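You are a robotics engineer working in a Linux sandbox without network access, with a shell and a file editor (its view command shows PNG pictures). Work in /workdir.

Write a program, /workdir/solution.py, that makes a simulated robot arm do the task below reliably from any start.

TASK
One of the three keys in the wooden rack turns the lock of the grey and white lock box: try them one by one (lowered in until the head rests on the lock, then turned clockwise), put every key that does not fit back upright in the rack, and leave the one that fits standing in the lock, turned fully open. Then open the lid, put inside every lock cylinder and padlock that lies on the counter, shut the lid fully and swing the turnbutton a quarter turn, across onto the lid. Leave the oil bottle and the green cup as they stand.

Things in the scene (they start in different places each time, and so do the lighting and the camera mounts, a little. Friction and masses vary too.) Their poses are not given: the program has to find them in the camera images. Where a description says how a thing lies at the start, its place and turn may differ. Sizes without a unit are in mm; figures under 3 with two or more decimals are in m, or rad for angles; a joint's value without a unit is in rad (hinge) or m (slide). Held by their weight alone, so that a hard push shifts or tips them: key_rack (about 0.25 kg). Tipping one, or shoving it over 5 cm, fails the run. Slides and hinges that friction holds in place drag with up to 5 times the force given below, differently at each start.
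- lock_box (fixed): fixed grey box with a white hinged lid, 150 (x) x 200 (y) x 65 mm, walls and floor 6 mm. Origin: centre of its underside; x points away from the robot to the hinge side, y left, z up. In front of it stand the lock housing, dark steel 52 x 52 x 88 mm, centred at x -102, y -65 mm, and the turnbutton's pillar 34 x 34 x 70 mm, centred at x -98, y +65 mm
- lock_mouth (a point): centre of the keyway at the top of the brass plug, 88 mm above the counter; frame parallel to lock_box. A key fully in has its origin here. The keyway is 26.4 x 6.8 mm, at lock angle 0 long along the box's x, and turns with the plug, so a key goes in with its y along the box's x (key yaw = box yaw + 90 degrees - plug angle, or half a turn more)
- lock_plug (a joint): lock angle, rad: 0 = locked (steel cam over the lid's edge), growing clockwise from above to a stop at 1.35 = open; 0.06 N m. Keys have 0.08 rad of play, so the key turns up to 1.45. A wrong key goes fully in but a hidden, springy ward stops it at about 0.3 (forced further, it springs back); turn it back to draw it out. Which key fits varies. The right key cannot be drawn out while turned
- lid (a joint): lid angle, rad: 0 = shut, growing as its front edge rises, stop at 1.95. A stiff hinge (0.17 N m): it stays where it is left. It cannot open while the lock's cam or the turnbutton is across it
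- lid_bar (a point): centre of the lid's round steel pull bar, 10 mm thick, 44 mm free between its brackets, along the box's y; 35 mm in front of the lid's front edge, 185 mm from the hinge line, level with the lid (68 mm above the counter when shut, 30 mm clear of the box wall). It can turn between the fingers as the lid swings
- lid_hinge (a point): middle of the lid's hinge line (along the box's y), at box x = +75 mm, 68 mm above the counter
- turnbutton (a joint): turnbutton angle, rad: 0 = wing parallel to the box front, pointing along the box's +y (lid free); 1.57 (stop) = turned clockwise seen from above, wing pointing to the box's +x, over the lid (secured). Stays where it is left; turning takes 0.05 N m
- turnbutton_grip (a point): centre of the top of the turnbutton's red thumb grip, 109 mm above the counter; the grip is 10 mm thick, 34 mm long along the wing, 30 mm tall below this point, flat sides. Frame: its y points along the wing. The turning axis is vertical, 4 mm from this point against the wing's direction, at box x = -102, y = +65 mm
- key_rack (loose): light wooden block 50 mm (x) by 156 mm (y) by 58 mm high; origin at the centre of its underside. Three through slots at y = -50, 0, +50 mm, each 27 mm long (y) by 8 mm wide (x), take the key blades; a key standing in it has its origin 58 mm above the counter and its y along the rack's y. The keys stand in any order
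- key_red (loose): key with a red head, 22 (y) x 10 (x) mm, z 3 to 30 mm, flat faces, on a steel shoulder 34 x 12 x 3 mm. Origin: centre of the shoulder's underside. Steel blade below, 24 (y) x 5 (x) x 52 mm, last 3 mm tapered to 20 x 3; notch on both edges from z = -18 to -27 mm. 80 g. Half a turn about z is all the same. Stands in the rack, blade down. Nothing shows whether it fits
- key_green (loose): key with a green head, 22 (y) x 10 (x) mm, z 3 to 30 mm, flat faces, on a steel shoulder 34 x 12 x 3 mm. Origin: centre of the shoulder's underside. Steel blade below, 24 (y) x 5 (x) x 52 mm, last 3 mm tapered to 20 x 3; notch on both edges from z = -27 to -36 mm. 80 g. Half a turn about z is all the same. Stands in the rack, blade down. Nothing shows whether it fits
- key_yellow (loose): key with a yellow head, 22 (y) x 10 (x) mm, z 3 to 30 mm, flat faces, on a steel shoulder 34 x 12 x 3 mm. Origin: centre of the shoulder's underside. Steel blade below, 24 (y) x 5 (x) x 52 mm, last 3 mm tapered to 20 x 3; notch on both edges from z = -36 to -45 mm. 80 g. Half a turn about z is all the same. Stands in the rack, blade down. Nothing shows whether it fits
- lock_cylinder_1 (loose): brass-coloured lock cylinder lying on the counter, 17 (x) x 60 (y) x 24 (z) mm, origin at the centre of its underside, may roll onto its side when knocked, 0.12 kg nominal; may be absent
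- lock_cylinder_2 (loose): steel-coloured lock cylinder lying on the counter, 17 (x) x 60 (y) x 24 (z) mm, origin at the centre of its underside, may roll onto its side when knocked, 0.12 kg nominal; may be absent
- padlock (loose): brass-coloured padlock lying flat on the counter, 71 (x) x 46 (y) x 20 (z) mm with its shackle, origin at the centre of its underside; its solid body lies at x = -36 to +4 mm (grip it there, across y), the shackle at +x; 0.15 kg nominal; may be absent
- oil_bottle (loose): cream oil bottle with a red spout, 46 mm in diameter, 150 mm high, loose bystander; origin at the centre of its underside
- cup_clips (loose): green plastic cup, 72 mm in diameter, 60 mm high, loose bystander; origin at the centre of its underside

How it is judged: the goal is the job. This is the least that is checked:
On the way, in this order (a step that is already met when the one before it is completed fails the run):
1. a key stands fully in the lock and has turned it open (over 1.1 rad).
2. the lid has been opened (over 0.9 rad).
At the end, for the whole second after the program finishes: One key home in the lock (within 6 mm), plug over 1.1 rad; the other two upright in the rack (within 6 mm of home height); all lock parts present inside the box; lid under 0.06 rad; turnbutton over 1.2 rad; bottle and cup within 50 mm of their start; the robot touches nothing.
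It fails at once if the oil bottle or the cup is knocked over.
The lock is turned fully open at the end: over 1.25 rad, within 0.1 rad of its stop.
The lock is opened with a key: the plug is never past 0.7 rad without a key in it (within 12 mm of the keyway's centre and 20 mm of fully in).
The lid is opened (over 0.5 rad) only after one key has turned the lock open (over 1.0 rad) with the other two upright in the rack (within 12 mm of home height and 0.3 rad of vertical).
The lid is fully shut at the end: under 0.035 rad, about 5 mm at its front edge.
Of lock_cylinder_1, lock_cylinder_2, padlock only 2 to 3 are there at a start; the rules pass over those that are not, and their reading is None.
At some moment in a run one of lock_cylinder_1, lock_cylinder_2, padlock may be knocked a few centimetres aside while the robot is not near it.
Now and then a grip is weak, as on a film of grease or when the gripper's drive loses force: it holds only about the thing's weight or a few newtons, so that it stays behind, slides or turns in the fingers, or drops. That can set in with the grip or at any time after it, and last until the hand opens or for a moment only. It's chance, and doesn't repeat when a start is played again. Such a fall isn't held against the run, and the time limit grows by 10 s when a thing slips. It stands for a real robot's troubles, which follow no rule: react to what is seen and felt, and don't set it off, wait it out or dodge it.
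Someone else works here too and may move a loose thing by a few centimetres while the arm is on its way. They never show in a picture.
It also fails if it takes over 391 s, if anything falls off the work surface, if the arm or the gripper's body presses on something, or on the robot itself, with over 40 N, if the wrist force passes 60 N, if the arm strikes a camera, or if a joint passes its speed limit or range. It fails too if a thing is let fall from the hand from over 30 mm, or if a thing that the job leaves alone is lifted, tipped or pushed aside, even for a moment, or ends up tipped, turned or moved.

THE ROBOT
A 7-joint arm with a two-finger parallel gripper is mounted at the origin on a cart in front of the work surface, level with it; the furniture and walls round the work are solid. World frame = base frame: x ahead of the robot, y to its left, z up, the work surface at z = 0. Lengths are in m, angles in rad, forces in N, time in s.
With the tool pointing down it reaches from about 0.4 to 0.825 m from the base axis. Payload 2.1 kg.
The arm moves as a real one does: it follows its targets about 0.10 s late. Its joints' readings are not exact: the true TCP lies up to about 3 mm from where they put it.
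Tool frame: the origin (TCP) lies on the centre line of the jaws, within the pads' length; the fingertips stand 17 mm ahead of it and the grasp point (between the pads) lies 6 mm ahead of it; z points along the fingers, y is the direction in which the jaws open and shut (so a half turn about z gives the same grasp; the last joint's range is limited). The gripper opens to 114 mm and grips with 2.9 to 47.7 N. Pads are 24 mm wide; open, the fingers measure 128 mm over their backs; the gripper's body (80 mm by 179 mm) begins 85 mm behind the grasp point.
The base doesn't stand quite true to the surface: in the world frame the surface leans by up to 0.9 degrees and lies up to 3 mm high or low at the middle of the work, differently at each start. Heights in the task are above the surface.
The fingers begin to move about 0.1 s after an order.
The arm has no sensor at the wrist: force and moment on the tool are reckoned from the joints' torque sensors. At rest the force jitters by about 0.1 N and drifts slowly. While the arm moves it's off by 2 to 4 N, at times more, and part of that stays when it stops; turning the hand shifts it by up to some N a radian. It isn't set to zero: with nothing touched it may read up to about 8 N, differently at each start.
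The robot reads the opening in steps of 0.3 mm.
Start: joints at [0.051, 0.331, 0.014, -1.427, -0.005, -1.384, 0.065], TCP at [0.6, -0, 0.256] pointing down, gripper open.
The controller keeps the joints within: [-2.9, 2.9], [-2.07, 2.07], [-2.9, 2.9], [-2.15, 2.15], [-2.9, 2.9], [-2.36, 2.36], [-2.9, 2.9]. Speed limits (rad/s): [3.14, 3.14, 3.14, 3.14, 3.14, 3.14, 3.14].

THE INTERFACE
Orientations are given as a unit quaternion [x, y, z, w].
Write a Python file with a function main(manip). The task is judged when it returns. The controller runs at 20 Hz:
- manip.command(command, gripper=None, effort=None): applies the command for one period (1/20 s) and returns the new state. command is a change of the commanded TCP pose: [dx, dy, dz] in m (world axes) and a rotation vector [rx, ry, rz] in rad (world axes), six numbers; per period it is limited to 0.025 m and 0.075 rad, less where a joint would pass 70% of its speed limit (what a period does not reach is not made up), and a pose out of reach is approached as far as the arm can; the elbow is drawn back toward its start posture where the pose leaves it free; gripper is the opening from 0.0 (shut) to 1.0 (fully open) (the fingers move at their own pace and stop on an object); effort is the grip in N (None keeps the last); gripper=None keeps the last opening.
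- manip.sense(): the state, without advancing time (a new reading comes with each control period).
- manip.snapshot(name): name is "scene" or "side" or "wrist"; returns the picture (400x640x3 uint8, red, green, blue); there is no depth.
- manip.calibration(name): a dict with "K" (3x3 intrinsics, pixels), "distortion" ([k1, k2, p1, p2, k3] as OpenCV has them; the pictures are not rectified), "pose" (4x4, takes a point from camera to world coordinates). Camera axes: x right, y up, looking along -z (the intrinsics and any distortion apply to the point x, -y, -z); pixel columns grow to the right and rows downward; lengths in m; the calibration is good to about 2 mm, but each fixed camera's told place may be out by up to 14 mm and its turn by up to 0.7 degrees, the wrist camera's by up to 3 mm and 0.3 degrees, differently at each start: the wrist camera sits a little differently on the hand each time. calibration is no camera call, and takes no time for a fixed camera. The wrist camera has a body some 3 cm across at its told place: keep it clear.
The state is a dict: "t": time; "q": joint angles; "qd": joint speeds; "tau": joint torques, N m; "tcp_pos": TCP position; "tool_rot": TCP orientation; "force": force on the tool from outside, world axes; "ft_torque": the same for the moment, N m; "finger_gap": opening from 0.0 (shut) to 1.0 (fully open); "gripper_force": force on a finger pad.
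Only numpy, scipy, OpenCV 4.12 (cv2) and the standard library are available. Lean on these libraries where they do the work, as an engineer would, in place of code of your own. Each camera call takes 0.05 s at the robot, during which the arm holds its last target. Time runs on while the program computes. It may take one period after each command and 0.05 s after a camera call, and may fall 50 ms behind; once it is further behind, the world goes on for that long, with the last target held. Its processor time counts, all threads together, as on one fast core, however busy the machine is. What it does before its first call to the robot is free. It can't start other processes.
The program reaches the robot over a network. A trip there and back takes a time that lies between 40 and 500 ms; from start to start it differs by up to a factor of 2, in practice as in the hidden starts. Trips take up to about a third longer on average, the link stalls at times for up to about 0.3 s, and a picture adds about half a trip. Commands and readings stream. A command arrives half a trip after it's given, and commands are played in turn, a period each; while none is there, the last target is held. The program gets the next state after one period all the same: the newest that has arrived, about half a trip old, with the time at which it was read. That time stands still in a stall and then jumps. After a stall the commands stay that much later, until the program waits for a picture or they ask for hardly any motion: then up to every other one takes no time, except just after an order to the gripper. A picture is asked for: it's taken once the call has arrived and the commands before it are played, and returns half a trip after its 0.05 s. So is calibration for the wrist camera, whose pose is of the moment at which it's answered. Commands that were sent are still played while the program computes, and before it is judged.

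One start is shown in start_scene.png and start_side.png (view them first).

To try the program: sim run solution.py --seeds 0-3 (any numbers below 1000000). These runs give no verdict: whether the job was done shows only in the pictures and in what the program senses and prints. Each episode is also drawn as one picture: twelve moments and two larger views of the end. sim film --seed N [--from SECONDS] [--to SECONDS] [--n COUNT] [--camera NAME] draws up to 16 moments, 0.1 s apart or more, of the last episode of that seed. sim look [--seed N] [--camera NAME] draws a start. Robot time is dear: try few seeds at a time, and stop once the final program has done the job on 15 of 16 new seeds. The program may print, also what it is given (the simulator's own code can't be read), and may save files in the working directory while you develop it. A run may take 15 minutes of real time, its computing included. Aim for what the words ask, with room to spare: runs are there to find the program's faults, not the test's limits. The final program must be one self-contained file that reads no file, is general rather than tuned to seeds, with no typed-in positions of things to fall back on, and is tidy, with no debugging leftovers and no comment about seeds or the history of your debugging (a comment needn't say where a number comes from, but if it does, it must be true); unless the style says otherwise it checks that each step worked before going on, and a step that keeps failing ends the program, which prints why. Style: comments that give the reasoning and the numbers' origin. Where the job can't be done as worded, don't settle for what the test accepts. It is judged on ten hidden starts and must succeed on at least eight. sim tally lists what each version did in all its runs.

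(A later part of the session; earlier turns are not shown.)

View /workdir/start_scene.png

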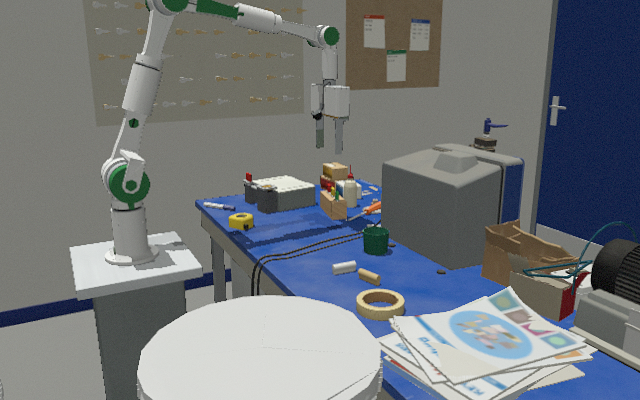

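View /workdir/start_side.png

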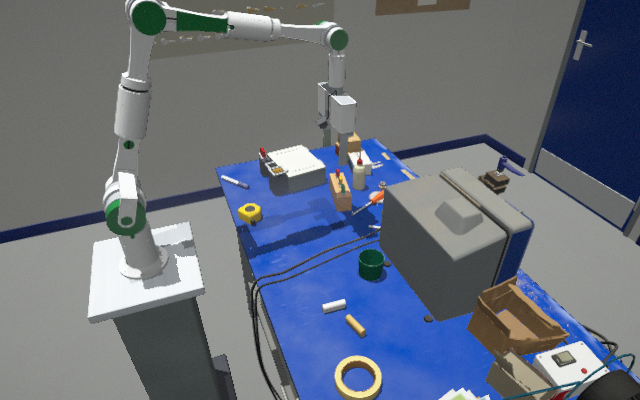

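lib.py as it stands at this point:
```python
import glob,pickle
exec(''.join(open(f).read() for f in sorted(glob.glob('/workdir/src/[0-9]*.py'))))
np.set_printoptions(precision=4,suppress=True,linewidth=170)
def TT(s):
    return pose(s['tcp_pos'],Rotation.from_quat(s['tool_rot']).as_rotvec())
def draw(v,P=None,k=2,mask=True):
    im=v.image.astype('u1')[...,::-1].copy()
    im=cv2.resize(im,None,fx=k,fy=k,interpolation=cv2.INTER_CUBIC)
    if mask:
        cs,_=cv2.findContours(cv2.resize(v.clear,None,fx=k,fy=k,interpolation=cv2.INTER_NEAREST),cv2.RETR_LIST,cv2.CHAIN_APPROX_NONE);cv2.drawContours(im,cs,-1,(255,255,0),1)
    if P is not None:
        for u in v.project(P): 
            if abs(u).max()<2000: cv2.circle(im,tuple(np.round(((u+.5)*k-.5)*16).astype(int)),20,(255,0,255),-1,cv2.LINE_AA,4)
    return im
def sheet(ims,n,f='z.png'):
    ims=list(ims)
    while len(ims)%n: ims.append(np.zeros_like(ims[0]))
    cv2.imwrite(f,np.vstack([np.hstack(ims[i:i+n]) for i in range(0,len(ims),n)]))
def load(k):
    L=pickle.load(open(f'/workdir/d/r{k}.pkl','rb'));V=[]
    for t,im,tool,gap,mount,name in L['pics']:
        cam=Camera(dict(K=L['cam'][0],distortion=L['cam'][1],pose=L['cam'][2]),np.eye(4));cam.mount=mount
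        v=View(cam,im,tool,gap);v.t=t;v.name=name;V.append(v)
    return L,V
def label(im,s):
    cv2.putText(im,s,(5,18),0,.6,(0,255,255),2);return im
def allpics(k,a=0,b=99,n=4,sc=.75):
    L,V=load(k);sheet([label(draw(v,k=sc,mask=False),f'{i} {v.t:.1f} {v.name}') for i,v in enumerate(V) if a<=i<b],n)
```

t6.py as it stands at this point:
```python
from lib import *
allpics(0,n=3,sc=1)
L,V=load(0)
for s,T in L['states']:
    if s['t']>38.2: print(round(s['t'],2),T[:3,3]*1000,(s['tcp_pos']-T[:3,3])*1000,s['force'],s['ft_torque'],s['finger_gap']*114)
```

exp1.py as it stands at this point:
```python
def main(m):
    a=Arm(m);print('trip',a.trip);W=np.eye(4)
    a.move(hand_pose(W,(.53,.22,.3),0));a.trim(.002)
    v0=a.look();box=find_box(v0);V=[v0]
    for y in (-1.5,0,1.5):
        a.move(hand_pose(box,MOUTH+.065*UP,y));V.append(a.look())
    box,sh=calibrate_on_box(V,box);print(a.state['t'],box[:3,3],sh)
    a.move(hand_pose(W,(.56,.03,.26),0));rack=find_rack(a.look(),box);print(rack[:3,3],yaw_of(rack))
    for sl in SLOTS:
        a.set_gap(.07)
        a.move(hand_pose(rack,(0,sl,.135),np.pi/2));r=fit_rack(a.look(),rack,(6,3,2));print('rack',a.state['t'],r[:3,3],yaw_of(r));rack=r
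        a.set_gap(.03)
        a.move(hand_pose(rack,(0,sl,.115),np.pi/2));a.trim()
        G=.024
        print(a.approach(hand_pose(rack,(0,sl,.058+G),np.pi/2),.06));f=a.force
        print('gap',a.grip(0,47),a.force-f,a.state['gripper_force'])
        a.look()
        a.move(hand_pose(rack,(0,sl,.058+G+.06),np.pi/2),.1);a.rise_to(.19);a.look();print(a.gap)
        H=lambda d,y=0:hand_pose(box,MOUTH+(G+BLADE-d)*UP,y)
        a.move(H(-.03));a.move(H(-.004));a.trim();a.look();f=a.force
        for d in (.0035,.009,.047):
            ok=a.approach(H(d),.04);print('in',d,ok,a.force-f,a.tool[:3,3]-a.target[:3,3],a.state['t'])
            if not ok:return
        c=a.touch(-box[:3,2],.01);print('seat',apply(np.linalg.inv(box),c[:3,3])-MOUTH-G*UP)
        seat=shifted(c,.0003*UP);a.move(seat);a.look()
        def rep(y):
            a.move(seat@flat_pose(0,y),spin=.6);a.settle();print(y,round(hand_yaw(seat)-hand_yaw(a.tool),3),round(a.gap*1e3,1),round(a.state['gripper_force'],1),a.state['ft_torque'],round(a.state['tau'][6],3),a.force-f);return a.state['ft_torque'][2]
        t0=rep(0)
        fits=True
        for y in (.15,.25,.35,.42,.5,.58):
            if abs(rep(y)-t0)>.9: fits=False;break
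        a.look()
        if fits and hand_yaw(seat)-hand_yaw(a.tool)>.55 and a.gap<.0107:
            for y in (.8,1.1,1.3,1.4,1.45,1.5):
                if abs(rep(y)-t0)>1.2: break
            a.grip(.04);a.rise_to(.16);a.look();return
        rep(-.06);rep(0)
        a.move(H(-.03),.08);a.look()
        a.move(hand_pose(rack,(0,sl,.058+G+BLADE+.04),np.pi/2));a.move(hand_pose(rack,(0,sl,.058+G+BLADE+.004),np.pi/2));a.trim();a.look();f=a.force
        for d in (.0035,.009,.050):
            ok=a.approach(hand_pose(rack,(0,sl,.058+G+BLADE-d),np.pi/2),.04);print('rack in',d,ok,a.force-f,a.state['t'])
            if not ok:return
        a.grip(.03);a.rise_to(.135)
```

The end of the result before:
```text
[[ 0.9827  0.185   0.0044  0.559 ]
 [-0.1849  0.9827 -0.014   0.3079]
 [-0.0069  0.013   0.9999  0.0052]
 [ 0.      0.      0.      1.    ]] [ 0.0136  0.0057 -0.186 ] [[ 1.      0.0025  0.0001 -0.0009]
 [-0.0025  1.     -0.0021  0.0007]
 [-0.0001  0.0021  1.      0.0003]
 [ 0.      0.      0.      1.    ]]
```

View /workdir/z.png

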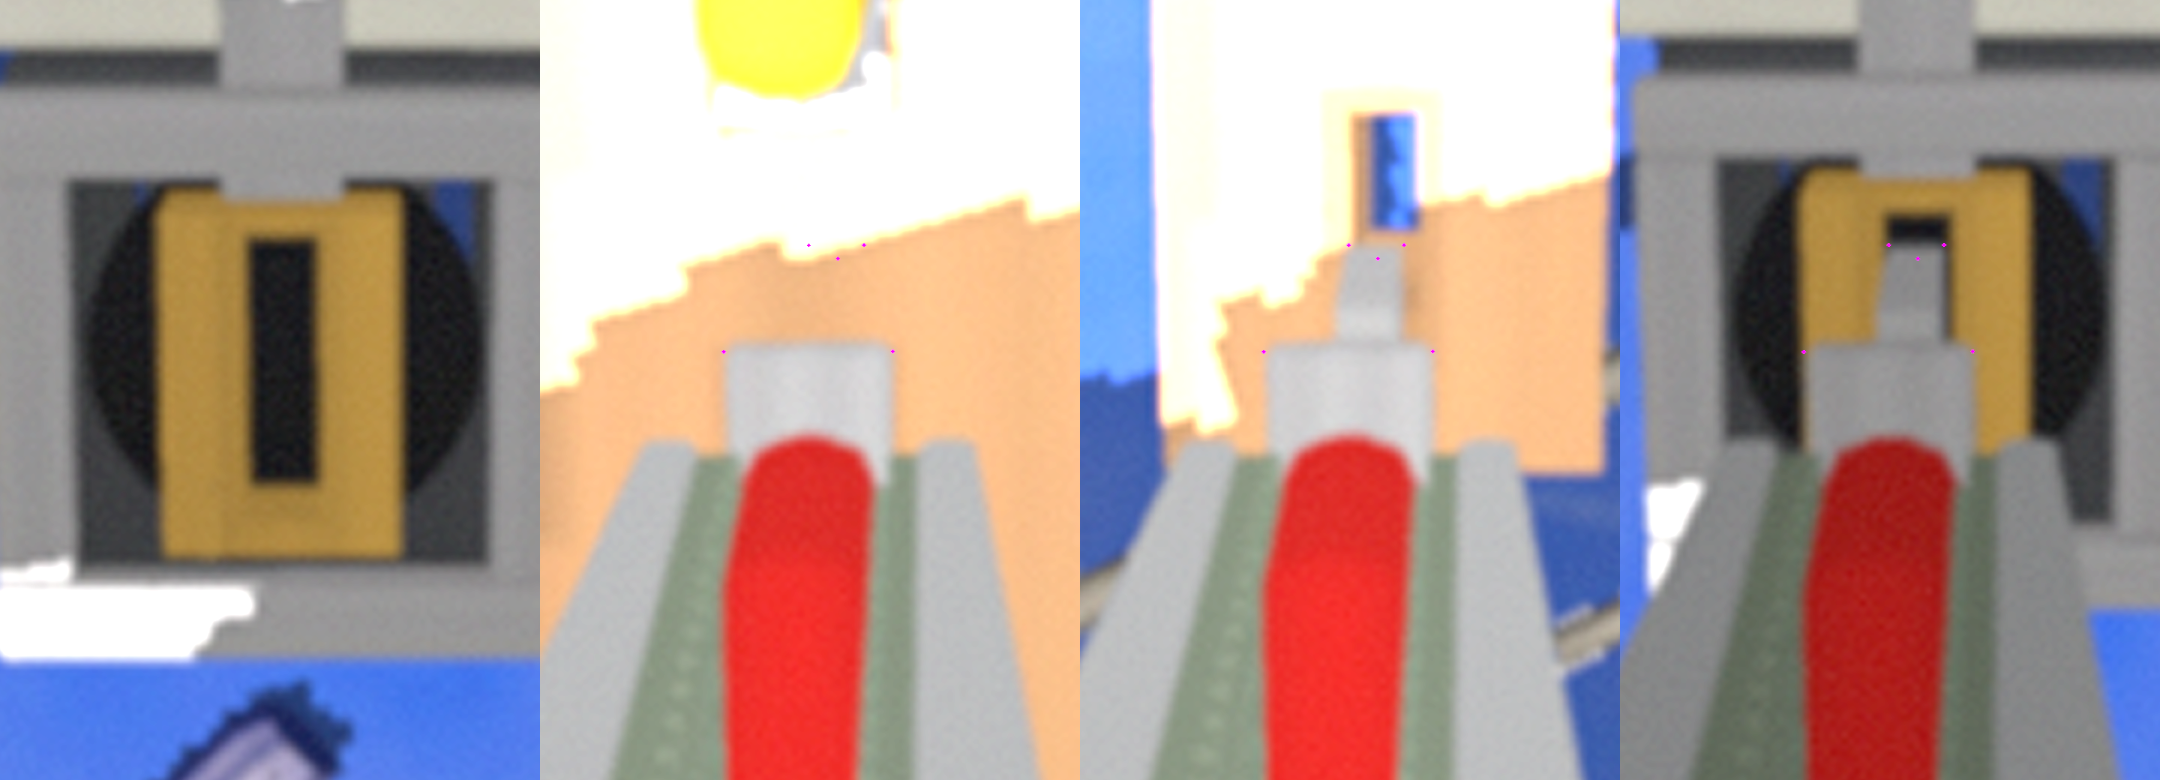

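```bash
cd /workdir; cat > t8.py <<'E'
from lib import *
ims=[]
for k in (1,2):
    cal,M,out,log=pickle.load(open(f'd/p2_{k}.pkl','rb'))
    cam=Camera(cal,cal['pose']@np.linalg.inv(M))
    V=[View(cam,im,TT(s),s['finger_gap']*MAX_GAP) for im,s in out]
    b=find_box(V[0]);b,sh=calibrate_on_box([V[i] for i in (0,2,3,4)],b)
    for i in (2,3,4):
        c,seen,cells=V[i].plan(b@pose(MOUTH-.010*UP),.03,.02,.0001)
        im=np.clip(c*(1 if k==1 else 2),0,255).astype('u1')[...,::-1].copy()
        cv2.rectangle(im,(300-132,200-34),(300+132,200+34),(255,0,255),1);ims.append(im)
sheet(ims,3)
E
python3 t8.py
```

View /workdir/z.png

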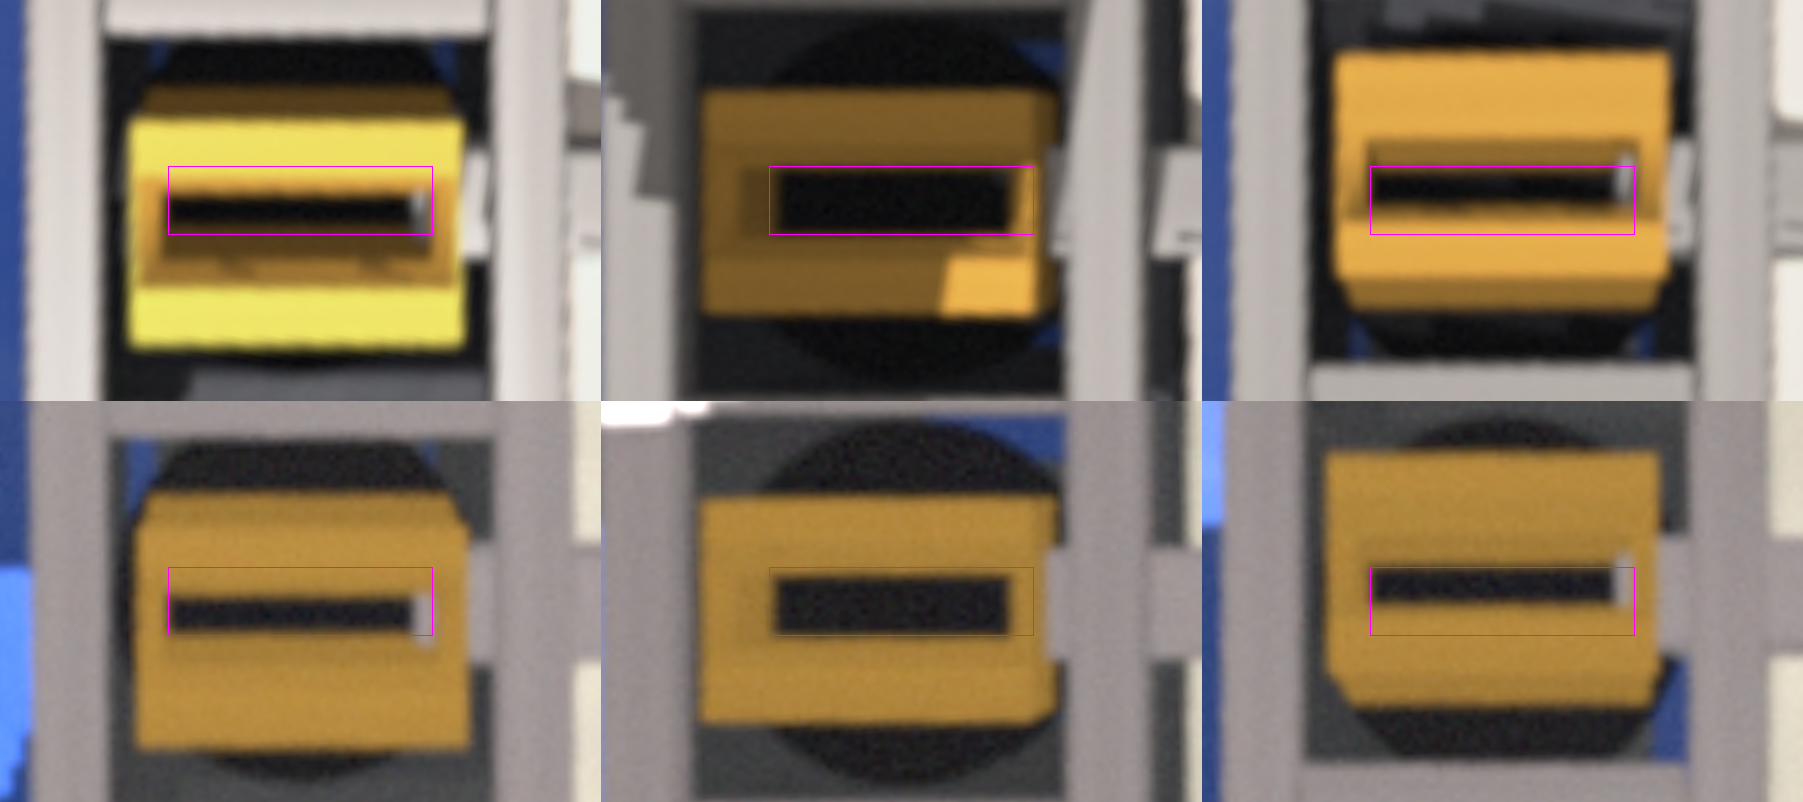

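```bash
cd /workdir; python3 - <<'E'
s=open('exp1.py').read()
s=s.replace("H=lambda d,y=0:hand_pose(box,MOUTH+(G+BLADE-d)*UP,y)","H=lambda d,y=0:hand_pose(box,MOUTH+(G+BLADE-d)*UP+(-.0014,0,0),y)")
s=s.replace("for d in (.0035,.009,.047):\n            ok=a.approach(H(d),.04)","for d in (.0035,.014,.047):\n            ok=a.approach(H(d),.02)")
s=s.replace("a.move(H(-.03));a.move(H(-.004))","a.move(H(-.025));a.look();a.move(H(-.004))")
s=s.replace("a.move(seat@flat_pose(0,y),spin=.6)","a.move(seat@pose((.0014,0,0))@flat_pose(0,y)@pose((-.0014,0,0)),spin=.6)")
open('exp1.py','w').write(s)
E
cat src/[0-9]*.py exp1.py hook.py > run.py; sim run run.py --seeds 0-1
```

```text
seed 0: ran (95.21 s, 0.23 s of it while the program computed)
  peaks (forces smoothed over 0.04 s; joint_speed as a share of its limit): {'wrist_N': 33.36, 'joint_speed': 0.62}; upsets: ['lock_cylinder_1 knocked at 52.8 s']
  printed:
    trip 0.23329999999999995
    15.3667 [0.559  0.3079 0.0053] 0.875
    [ 0.6016 -0.05    0.0017] -0.2786173498047224
    rack 22.5917 [ 0.601  -0.0507  0.003 ] -0.2787341148145287
    True
    gap 0.009763396159943634 [-1.0928 -0.3382 -0.1435] 46.99915051460266
    0.009763396159943634
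    in 0.0035 True [0.8369 3.0964 1.8274] [0.0009 0.0006 0.0008] 40.075
    in 0.014 True [1.4499 2.041  0.2702] [0.0007 0.0005 0.0006] 41.5917
    in 0.047 True [-0.3248  0.9889  0.1487] [0.0007 0.0005 0.0005] 45.2
    seat [-0.0009  0.0005  0.0002]
    0 -0.0 9.8 47.0 [ 0.2811 -0.395  -0.083 ] -0.127 [-0.1826  2.0134  9.3247]
    0.15 0.148 9.8 47.0 [ 0.0619 -0.6636  0.1173] 0.121 [1.3561 1.0434 3.0243]
    0.25 0.25 9.8 47.0 [-0.4727 -0.3563  0.0919] 0.09 [ 0.8363 -1.0453  0.1468]
    0.35 0.343 9.8 47.0 [-1.0423  0.1832  0.5484] 0.613 [-1.6442 -3.5244 -2.6121]
    0.42 0.405 10.1 47.0 [-1.4913  0.1941  0.8048] 0.863 [-1.2821 -5.887  -4.7564]
    0.5 0.484 10.9 47.1 [-1.2415 -0.1236  0.862 ] 0.963 [-0.1277 -4.8345 -0.2577]
    -0.06 -0.026 9.8 47.0 [-0.9862  1.2243 -0.2643] -0.314 [-6.7744 -3.0442 -1.4945]
    0 0.027 9.8 47.0 [-0.6074  0.6004 -0.0967] -0.088 [-3.9619 -1.6614 -1.0705]
    rack in 0.0035 True [ 1.7916  0.1105 -0.5712] 66.2417
    rack in 0.009 True [ 1.2832  0.6252 -1.0872] 67.05
    rack in 0.05 True [ 0.1856  1.1976 -1.0383] 69.5
    rack 72.8583 [ 0.6005 -0.0502  0.0037] -0.28665940454489497
    True
    gap 0.009763396159943634 [-0.1854  0.0867  0.2845] 46.98634386062622
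    0.01005055487053021
    in 0.0035 True [ 1.9841 -1.5608  2.6878] [ 0.0002 -0.0002 -0.0044] 89.15
    in 0.014 True [ 2.5101 -1.3859  2.7007] [ 0.0002 -0.0002 -0.0044] 90.6833
    in 0.047 False [-1.2839 -3.7252 19.5017] [-0.      0.     -0.0001] 93.4667
    log 2
seed 1: ran (63.21 s, 0.22 s of it while the program computed)
  peaks (forces smoothed over 0.04 s; joint_speed as a share of its limit): {'wrist_N': 13.86, 'joint_speed': 0.55}; upsets: ['lock_cylinder_2 knocked at 53.6 s']
  printed:
    trip 0.1917
    14.4833 [ 0.592   0.2021 -0.0011] 0.9283276450511946
    [ 0.5826 -0.0527  0.0009] -0.15098514465235643
    rack 22.0 [ 0.5825 -0.0534  0.0013] -0.14965311650710497
    True
    gap 0.009763396159943634 [ 0.1499 -0.474   0.1636] 47.000237703323364
    0.009763396159943634
    in 0.0035 True [-1.6061  1.2536  0.6919] [ 0.0001 -0.      0.0001] 36.3417
    in 0.014 True [ 0.079   1.3623 -1.0738] [ 0.0002 -0.0001  0.0001] 37.825
    in 0.047 True [ 0.5817  1.953  -0.044 ] [0.0001 0.     0.0001] 41.3917
    seat [-0.0013 -0.0001  0.0016]
    0 -0.0 9.8 47.0 [ 0.1091 -0.0414 -0.0936] -0.078 [-1.4341  1.8208  9.5148]
    0.15 0.134 9.8 47.0 [-0.0182 -0.0803 -0.0001] 0.061 [-1.0449 -0.6574  6.6795]
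    0.25 0.235 9.8 47.0 [-0.0281  0.0092 -0.0581] -0.038 [-2.2053 -1.3135  5.9465]
    0.35 0.325 9.8 47.0 [0.0185 0.0534 0.3147] 0.475 [-2.2271 -0.8535  5.458 ]
    0.42 0.384 10.1 47.0 [0.1273 0.0764 0.5503] 0.698 [-3.6753 -1.0519  5.8287]
    0.5 0.455 10.3 47.0 [ 0.0895 -0.0114  1.0315] 1.211 [-1.6951 -0.0537  6.3226]
    -0.06 -0.053 9.8 47.0 [ 0.1876  0.0622 -0.2861] -0.293 [-1.0058  2.7871  5.5404]
    0 -0.002 9.8 47.0 [ 0.128  -0.1037 -0.1336] -0.061 [-0.3507  1.4858  3.0952]
    rack in 0.0035 False [-0.7277 -1.056   9.0356] 61.6667
    log 1
seed 0 drawn, picture: /workdir/pics/film_7_0.png
seed 1 drawn, picture: /workdir/pics/film_7_1.png
2 run
```

```bash
cd /workdir; cat > t6.py <<'E'
from lib import *
import sys
k,a,b=int(sys.argv[1]),float(sys.argv[2]),float(sys.argv[3]);n=int(sys.argv[4]) if len(sys.argv)>4 else 1
L,V=load(k)
np.set_printoptions(precision=1)
for s,T in L['states'][::n]:
    if a<s['t']<b: print('%.2f'%s['t'],T[:3,3]*1000,(s['tcp_pos']-T[:3,3])*1000,'yaw %.3f %.3f'%(hand_yaw(T),hand_yaw(TT(s))),s['force'],'tz %.2f gap %.1f gf %.1f qd %.3f'%(s['ft_torque'][2],s['finger_gap']*114,s['gripper_force'],abs(s['qd']).max()))
E
python3 t6.py 2 85.5 89; echo; python3 t6.py 1 57.5 62 2; python3 -c "
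from lib import *
L,V=load(1);L2,V2=load(2)
sheet([label(draw(v,k=1,mask=False),f'{v.t:.1f}') for v in V[7:]+V2[-5:]],3)"
```

View /workdir/z.png

```text
85.52 [446.1 260.9 173.2] [ 0.2 -0.3  2.3] yaw -0.186 -0.186 [3.  1.1 2.9] tz -0.12 gap 9.8 gf 47.0 qd 0.007
85.58 [446.1 260.9 173.2] [ 0.3 -0.3  2.3] yaw -0.186 -0.186 [3.1 1.  3.6] tz -0.11 gap 9.8 gf 47.0 qd 0.014
85.62 [446.1 260.9 173.2] [ 0.4 -0.2  2.1] yaw -0.186 -0.185 [2.3 0.4 7.8] tz -0.10 gap 9.8 gf 47.0 qd 0.040
85.67 [446.1 260.9 173.2] [ 0.5 -0.2  1.9] yaw -0.186 -0.181 [1.8 0.2 9.3] tz -0.09 gap 9.8 gf 47.0 qd 0.175
85.70 [446.1 260.9 173.2] [ 0.5 -0.2  1.8] yaw -0.186 -0.178 [1.9 0.3 9.9] tz -0.10 gap 9.8 gf 47.0 qd 0.095
85.75 [446.1 260.9 173.2] [ 0.5 -0.2  1.8] yaw -0.186 -0.177 [1.9 0.5 9.9] tz -0.10 gap 9.8 gf 47.0 qd 0.057
85.83 [446.1 260.9 173.2] [ 0.5 -0.2  1.8] yaw -0.186 -0.178 [1.5 0.6 9.6] tz -0.07 gap 9.8 gf 47.0 qd 0.009
85.88 [446.1 260.9 173.2] [ 0.5 -0.2  1.8] yaw -0.186 -0.178 [1.5 0.6 9.4] tz -0.08 gap 9.8 gf 47.0 qd 0.006
85.89 [446.1 260.9 173.2] [ 0.5 -0.2  1.8] yaw -0.186 -0.178 [1.5 0.8 9.3] tz -0.08 gap 9.8 gf 47.0 qd 0.011
85.96 [446.1 260.9 173.2] [ 0.5 -0.2  1.8] yaw -0.186 -0.178 [1.7 1.  9.5] tz -0.08 gap 9.8 gf 47.0 qd 0.008
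86.02 [446.1 260.9 173.2] [ 0.5 -0.2  1.8] yaw -0.186 -0.178 [1.7 0.9 9.1] tz -0.07 gap 9.8 gf 47.0 qd 0.005
86.08 [446.1 260.9 173.2] [ 0.5 -0.2  1.8] yaw -0.186 -0.178 [1.7 1.1 9.2] tz -0.08 gap 9.8 gf 47.0 qd 0.005
86.12 [446.1 260.9 173.2] [ 0.5 -0.2  1.8] yaw -0.186 -0.178 [1.8 1.1 9. ] tz -0.08 gap 9.8 gf 47.0 qd 0.005
86.16 [446.1 260.9 173.2] [ 0.5 -0.2  1.7] yaw -0.186 -0.178 [1.7 0.9 9.7] tz -0.07 gap 9.8 gf 47.0 qd 0.020
86.22 [446.1 260.9 173.2] [ 0.6 -0.2  1.6] yaw -0.186 -0.182 [ 1.9  1.2 12.4] tz -0.07 gap 9.8 gf 47.0 qd 0.045
86.27 [446.1 260.9 173.2] [ 0.6 -0.2  1.5] yaw -0.186 -0.183 [ 1.9  1.  12.4] tz -0.08 gap 9.8 gf 47.0 qd 0.024
86.32 [446.1 260.9 173.2] [ 0.6 -0.2  1.5] yaw -0.186 -0.184 [ 2.   0.7 11.9] tz -0.08 gap 9.8 gf 47.0 qd 0.008
86.37 [446.1 260.9 173.2] [ 0.6 -0.2  1.4] yaw -0.186 -0.185 [ 1.8  0.8 11.9] tz -0.08 gap 9.8 gf 47.0 qd 0.006
86.42 [446.1 260.9 173.2] [ 0.6 -0.2  1.4] yaw -0.186 -0.185 [ 1.9  0.7 11.9] tz -0.09 gap 9.8 gf 47.0 qd 0.005
86.42 [446.1 260.9 173.2] [ 0.6 -0.2  1.4] yaw -0.186 -0.185 [ 1.9  0.8 11.9] tz -0.08 gap 9.8 gf 47.0 qd 0.006
86.51 [446.1 260.9 173.2] [ 1.   0.1 -2.1] yaw -0.186 -0.194 [ 5.1  4.4 -4.2] tz -0.10 gap 9.8 gf 47.0 qd 0.131
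86.55 [446.1 260.9 173.2] [ 0.9 -0.4 -3.3] yaw -0.186 -0.195 [ 4.2  3.1 -3.7] tz -0.09 gap 9.8 gf 47.0 qd 0.023
86.60 [446.1 260.9 173.2] [ 0.9 -0.9 -3.8] yaw -0.186 -0.198 [ 3.7  3.6 -3.7] tz -0.10 gap 9.8 gf 47.0 qd 0.014
86.65 [446.1 260.9 173.2] [ 0.9 -0.7 -4. ] yaw -0.186 -0.196 [ 3.7  2.9 -3.5] tz -0.06 gap 9.8 gf 47.0 qd 0.020
86.70 [446.1 260.9 173.2] [ 0.8 -0.6 -4.5] yaw -0.186 -0.196 [ 4.1  2.3 -3.2] tz -0.09 gap 9.8 gf 47.0 qd 0.020
86.74 [446.1 260.9 173.2] [ 0.7 -0.6 -5. ] yaw -0.186 -0.197 [ 4.7  2.3 -2.9] tz -0.08 gap 9.8 gf 47.0 qd 0.011
86.83 [446.1 260.9 173.2] [ 0.7 -0.5 -5.1] yaw -0.186 -0.196 [ 3.7  2.3 -2.7] tz -0.05 gap 9.8 gf 47.0 qd 0.010
86.86 [446.1 260.9 173.2] [ 0.7 -0.5 -5.1] yaw -0.186 -0.195 [ 3.5  2.3 -2.8] tz -0.05 gap 9.8 gf 47.0 qd 0.010
86.89 [446.1 260.9 173.2] [ 0.7 -0.4 -5.1] yaw -0.186 -0.195 [ 3.5  2.2 -3. ] tz -0.04 gap 9.8 gf 47.0 qd 0.010
86.92 [446.1 260.9 173.2] [ 0.7 -0.4 -5.1] yaw -0.186 -0.195 [ 3.5  2.3 -2.9] tz -0.04 gap 9.8 gf 47.0 qd 0.009
87.02 [446.1 260.9 173.2] [ 0.6 -0.4 -5. ] yaw -0.186 -0.194 [ 3.6  2.3 -3.3] tz -0.04 gap 9.8 gf 47.0 qd 0.008
87.06 [446.1 260.9 173.2] [ 0.6 -0.3 -5. ] yaw -0.186 -0.194 [ 3.9  2.1 -3.5] tz -0.05 gap 9.8 gf 47.0 qd 0.007
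87.12 [446.1 260.9 173.2] [ 0.5 -0.3 -5. ] yaw -0.186 -0.194 [ 4.6  1.9 -3.5] tz -0.05 gap 9.8 gf 47.0 qd 0.009
87.15 [446.1 260.9 173.2] [ 0.5 -0.3 -5. ] yaw -0.186 -0.194 [ 4.7  2.1 -3.7] tz -0.04 gap 9.8 gf 47.0 qd 0.008
87.22 [446.1 260.9 173.2] [ 0.5 -0.3 -5. ] yaw -0.186 -0.195 [ 4.8  1.9 -3.9] tz -0.05 gap 9.8 gf 47.0 qd 0.010
87.25 [446.1 260.9 173.2] [ 0.4 -0.4 -5. ] yaw -0.186 -0.195 [ 4.9  1.8 -3.8] tz -0.05 gap 9.8 gf 47.0 qd 0.013
87.29 [446.1 260.9 173.2] [ 0.4 -0.5 -5. ] yaw -0.186 -0.196 [ 5.2  2.2 -4.1] tz -0.05 gap 9.8 gf 47.0 qd 0.015
87.37 [446.1 260.9 173.2] [ 0.4 -0.6 -5. ] yaw -0.186 -0.197 [ 5.   2.3 -5. ] tz -0.04 gap 9.8 gf 47.0 qd 0.007
87.42 [446.1 260.9 173.2] [ 0.4 -0.5 -5. ] yaw -0.186 -0.197 [ 5.3  2.2 -5. ] tz -0.05 gap 9.8 gf 47.0 qd 0.005
87.43 [446.1 260.9 173.2] [ 0.4 -0.5 -5. ] yaw -0.186 -0.197 [ 5.2  2.3 -5.1] tz -0.05 gap 9.8 gf 47.0 qd 0.005
87.91 [446.1 260.9 173.2] [ 0.2 -0.8 -4.9] yaw -0.186 -0.198 [ 6.8  2.  -5.3] tz -0.09 gap 9.8 gf 47.0 qd 0.002
87.93 [446.1 260.9 173.2] [ 0.2 -0.8 -4.9] yaw -0.186 -0.198 [ 6.6  2.2 -5.1] tz -0.09 gap 9.8 gf 47.0 qd 0.002
88.03 [446.1 260.9 173. ] [ 0.1 -0.6 -4.8] yaw -0.186 -0.197 [ 7.4  1.6 -4.9] tz -0.11 gap 9.8 gf 47.0 qd 0.005
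88.08 [446.1 260.9 172.7] [ 0.1 -0.6 -4.5] yaw -0.186 -0.197 [ 7.9  1.6 -5.1] tz -0.12 gap 9.8 gf 47.0 qd 0.002
88.13 [446.1 260.9 172.3] [ 0.1 -0.6 -4. ] yaw -0.186 -0.197 [ 8.   1.7 -5.1] tz -0.12 gap 9.8 gf 47.0 qd 0.001
88.18 [446.1 260.9 171.6] [ 0.1 -0.6 -3.3] yaw -0.186 -0.197 [ 8.   1.7 -5.2] tz -0.11 gap 9.8 gf 47.0 qd 0.001
88.22 [446.1 260.9 170.8] [ 0.1 -0.6 -2.5] yaw -0.186 -0.197 [ 7.8  1.8 -4.8] tz -0.11 gap 9.8 gf 47.0 qd 0.002
88.28 [446.1 260.9 169.9] [ 0.1 -0.6 -1.7] yaw -0.186 -0.197 [ 7.9  1.6 -4. ] tz -0.12 gap 9.8 gf 47.0 qd 0.001
88.33 [446.1 260.9 169. ] [ 0.2 -0.6 -0.8] yaw -0.186 -0.197 [ 7.7  1.7 -3.3] tz -0.10 gap 9.8 gf 47.0 qd 0.003
88.36 [446.1 260.9 168.1] [ 0.2 -0.7  0. ] yaw -0.186 -0.197 [ 7.5  1.7 -3.3] tz -0.10 gap 9.8 gf 47.0 qd 0.006
88.42 [446.1 260.9 167.3] [ 0.3 -0.6  0.5] yaw -0.186 -0.197 [ 7.8  1.7 -3.6] tz -0.12 gap 9.8 gf 47.0 qd 0.021
88.48 [446.1 261.  166.6] [ 0.3 -0.5  0.3] yaw -0.186 -0.196 [ 6.9  1.9 -3.2] tz -0.08 gap 9.8 gf 47.0 qd 0.043
88.52 [446.1 261.  166.1] [ 0.2 -0.5  0.1] yaw -0.186 -0.196 [ 7.4  1.4 -3. ] tz -0.09 gap 9.8 gf 47.0 qd 0.046
88.58 [446.1 261.  165.8] [ 0.2 -0.4 -1. ] yaw -0.186 -0.196 [ 7.3  1.5 -2.6] tz -0.07 gap 9.8 gf 47.0 qd 0.045
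88.62 [446.1 261.  165.7] [ 0.2 -0.4 -1.7] yaw -0.186 -0.196 [ 7.1  1.2 -1.9] tz -0.06 gap 9.8 gf 47.0 qd 0.039
88.67 [446.1 261.  165.7] [ 0.2 -0.4 -2.5] yaw -0.186 -0.196 [ 7.   2.2 -3.1] tz -0.04 gap 9.8 gf 47.0 qd 0.024
88.73 [446.1 261.  165.7] [ 0.2 -0.4 -3. ] yaw -0.186 -0.196 [ 8.1  1.6 -3.1] tz -0.10 gap 9.8 gf 47.0 qd 0.023
88.77 [446.1 261.  165.7] [ 0.2 -0.4 -3.4] yaw -0.186 -0.196 [ 7.8  1.4 -2.7] tz -0.09 gap 9.8 gf 47.0 qd 0.024
88.83 [446.1 261.  165.7] [ 0.2 -0.3 -3.9] yaw -0.186 -0.195 [ 7.5  1.1 -3.4] tz -0.08 gap 9.8 gf 47.0 qd 0.017
88.88 [446.1 261.  165.7] [ 0.2 -0.3 -4.3] yaw -0.186 -0.195 [ 7.7  1.  -3.1] tz -0.08 gap 9.8 gf 47.0 qd 0.009
88.93 [446.1 261.  165.7] [ 0.2 -0.3 -4.4] yaw -0.186 -0.195 [ 6.8  1.  -2.5] tz -0.05 gap 9.8 gf 47.0 qd 0.002
88.98 [446.1 261.  165.7] [ 0.2 -0.3 -4.4] yaw -0.186 -0.195 [ 7.2  0.9 -2.5] tz -0.06 gap 9.8 gf 47.0 qd 0.001

57.60 [ 577.  -102.4  139.6] [0.1 0.3 1. ] yaw 1.421 1.423 [ 2.7  6.7 -0.1] tz 0.03 gap 9.8 gf 47.0 qd 0.041
57.71 [ 577.  -102.4  139.6] [ 0.1 -0.   0.2] yaw 1.421 1.422 [4.  6.1 0.3] tz -0.09 gap 9.8 gf 47.0 qd 0.016
57.79 [ 577.  -102.4  139.6] [ 0.5 -0.1  0.2] yaw 1.421 1.422 [4.  6.4 0.1] tz -0.06 gap 9.8 gf 47.0 qd 0.010
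57.90 [ 577.  -102.4  139.6] [ 0.6 -0.   0.2] yaw 1.421 1.421 [3.4 7.1 0.4] tz -0.01 gap 9.8 gf 47.0 qd 0.008
57.99 [ 577.  -102.4  139.6] [ 0.6 -0.   0.2] yaw 1.421 1.421 [3.1 6.9 0.4] tz 0.01 gap 9.8 gf 47.0 qd 0.006
58.08 [ 577.  -102.4  139.6] [ 0.5 -0.   0.3] yaw 1.421 1.421 [2.8 6.8 0.5] tz 0.03 gap 9.8 gf 47.0 qd 0.007
58.20 [ 577.  -102.4  139.6] [ 0.5 -0.   0.3] yaw 1.421 1.421 [2.9 6.9 0.4] tz 0.04 gap 9.8 gf 47.0 qd 0.006
58.27 [ 577.  -102.4  139.6] [ 0.4 -0.   0.1] yaw 1.421 1.421 [3.1 7.5 0.2] tz 0.04 gap 9.8 gf 47.0 qd 0.008
58.38 [ 577.  -102.4  139.6] [-0.1 -0.  -0. ] yaw 1.421 1.421 [ 2.9  7.5 -0.6] tz 0.04 gap 9.8 gf 47.0 qd 0.007
58.50 [ 577.  -102.4  139.6] [-0.3 -0.  -0.2] yaw 1.421 1.421 [ 2.6  7.1 -0.7] tz 0.06 gap 9.8 gf 47.0 qd 0.005
58.61 [ 577.  -102.4  139.6] [-0.5  0.  -0.3] yaw 1.421 1.421 [ 2.9  6.9 -0.9] tz 0.03 gap 9.8 gf 47.0 qd 0.005
58.70 [ 577.  -102.4  139.6] [-0.6  0.  -0.3] yaw 1.421 1.421 [ 3.1  6.5 -0.8] tz 0.00 gap 9.8 gf 47.0 qd 0.005
58.78 [ 577.  -102.4  139.6] [-0.7  0.  -0.4] yaw 1.421 1.421 [ 3.3  6.7 -1.2] tz -0.01 gap 9.8 gf 47.0 qd 0.005
58.91 [ 577.  -102.4  139.6] [-0.7  0.  -0.4] yaw 1.421 1.421 [ 3.2  6.6 -1.3] tz -0.01 gap 9.8 gf 47.0 qd 0.004
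59.01 [ 577.  -102.4  139.6] [-0.7  0.1 -0.4] yaw 1.421 1.421 [ 3.2  6.7 -1.8] tz 0.01 gap 9.8 gf 47.0 qd 0.004
59.10 [ 577.  -102.4  139.6] [-0.8  0.1 -0.5] yaw 1.421 1.421 [ 3.   6.4 -1.7] tz 0.01 gap 9.8 gf 47.0 qd 0.004
59.18 [ 577.  -102.4  139.6] [-0.8  0.1 -0.5] yaw 1.421 1.421 [ 3.   6.4 -1.5] tz 0.01 gap 9.8 gf 47.0 qd 0.004
59.28 [ 577.  -102.4  139.6] [-0.8  0.1 -0.5] yaw 1.421 1.421 [ 2.8  6.6 -1.5] tz 0.02 gap 9.8 gf 47.0 qd 0.004
59.39 [ 577.  -102.4  139.6] [-0.9  0.1 -0.5] yaw 1.421 1.421 [ 3.   6.6 -1.5] tz 0.02 gap 9.8 gf 47.0 qd 0.003
59.48 [ 577.  -102.4  139.6] [-0.5  0.  -0.3] yaw 1.421 1.421 [ 3.   6.5 -1.8] tz 0.00 gap 9.8 gf 47.0 qd 0.011
59.61 [ 577.  -102.4  139.6] [ 0.  -0.   0.2] yaw 1.421 1.421 [ 2.8  6.4 -2.5] tz 0.02 gap 9.8 gf 47.0 qd 0.006
59.68 [ 577.  -102.4  139.6] [ 0.2 -0.   0.3] yaw 1.421 1.421 [ 2.7  6.2 -2.6] tz 0.00 gap 9.8 gf 47.0 qd 0.005
59.81 [ 577.  -102.4  139.6] [ 0.5 -0.1  0.5] yaw 1.421 1.421 [ 2.1  6.2 -3.1] tz 0.07 gap 9.8 gf 47.0 qd 0.004
59.91 [ 577.  -102.4  139.6] [ 0.6 -0.1  0.5] yaw 1.421 1.421 [ 2.6  6.  -3.2] tz 0.03 gap 9.8 gf 47.0 qd 0.003
60.00 [ 577.  -102.4  139.6] [ 0.6 -0.1  0.5] yaw 1.421 1.421 [ 2.2  6.2 -3.2] tz 0.05 gap 9.8 gf 47.0 qd 0.003
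60.08 [ 577.  -102.4  139.6] [ 0.7 -0.1  0.6] yaw 1.421 1.421 [ 1.6  6.1 -3.4] tz 0.08 gap 9.8 gf 47.0 qd 0.003
60.20 [ 577.  -102.4  139.6] [ 0.7 -0.1  0.6] yaw 1.421 1.421 [ 1.7  5.9 -3.3] tz 0.08 gap 9.8 gf 47.0 qd 0.002
60.29 [ 577.  -102.4  139.6] [ 0.7 -0.1  0.6] yaw 1.421 1.421 [ 1.7  5.9 -3.4] tz 0.09 gap 9.8 gf 47.0 qd 0.003
60.73 [ 577.  -102.4  139.6] [ 0.8 -0.1  0.6] yaw 1.421 1.421 [ 1.5  5.7 -3.5] tz 0.09 gap 9.8 gf 47.0 qd 0.001
60.86 [ 577.  -102.4  138.8] [ 0.8 -0.1  1.4] yaw 1.421 1.421 [ 1.5  5.6 -3.5] tz 0.10 gap 9.8 gf 47.0 qd 0.001
60.96 [ 576.9 -102.4  135.8] [ 0.8 -0.1  4.3] yaw 1.421 1.421 [ 1.5  5.7 -3.4] tz 0.09 gap 9.8 gf 47.0 qd 0.001
61.06 [ 576.9 -102.4  132.8] [ 1.2 -0.1  7.1] yaw 1.421 1.421 [ 1.3  5.5 -3. ] tz 0.09 gap 9.8 gf 47.0 qd 0.021
61.16 [ 576.9 -102.4  132.1] [ 2.1 -0.3  6.7] yaw 1.421 1.421 [ 0.3  5.4 -2. ] tz 0.16 gap 9.8 gf 47.0 qd 0.049
61.26 [ 576.9 -102.4  132.1] [ 3.1 -0.3  4.1] yaw 1.421 1.421 [ 1.5  5.4 -1.9] tz 0.11 gap 9.8 gf 47.0 qd 0.040
61.36 [ 576.9 -102.4  132.1] [ 2.8 -0.2  3.3] yaw 1.421 1.422 [1.  5.  3.5] tz 0.11 gap 9.8 gf 47.0 qd 0.012
61.45 [ 576.9 -102.4  132.1] [ 2.8 -0.2  3.2] yaw 1.421 1.422 [1.  4.7 5.4] tz 0.10 gap 9.8 gf 47.0 qd 0.005
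61.55 [ 576.9 -102.4  132.1] [ 2.8 -0.2  3.2] yaw 1.421 1.422 [0.8 4.8 5.7] tz 0.10 gap 9.8 gf 47.0 qd 0.003
61.66 [ 578.3 -102.5  133.7] [ 1.4 -0.1  1.6] yaw 1.422 1.422 [0.8 4.9 5.7] tz 0.11 gap 9.8 gf 47.0 qd 0.002
```

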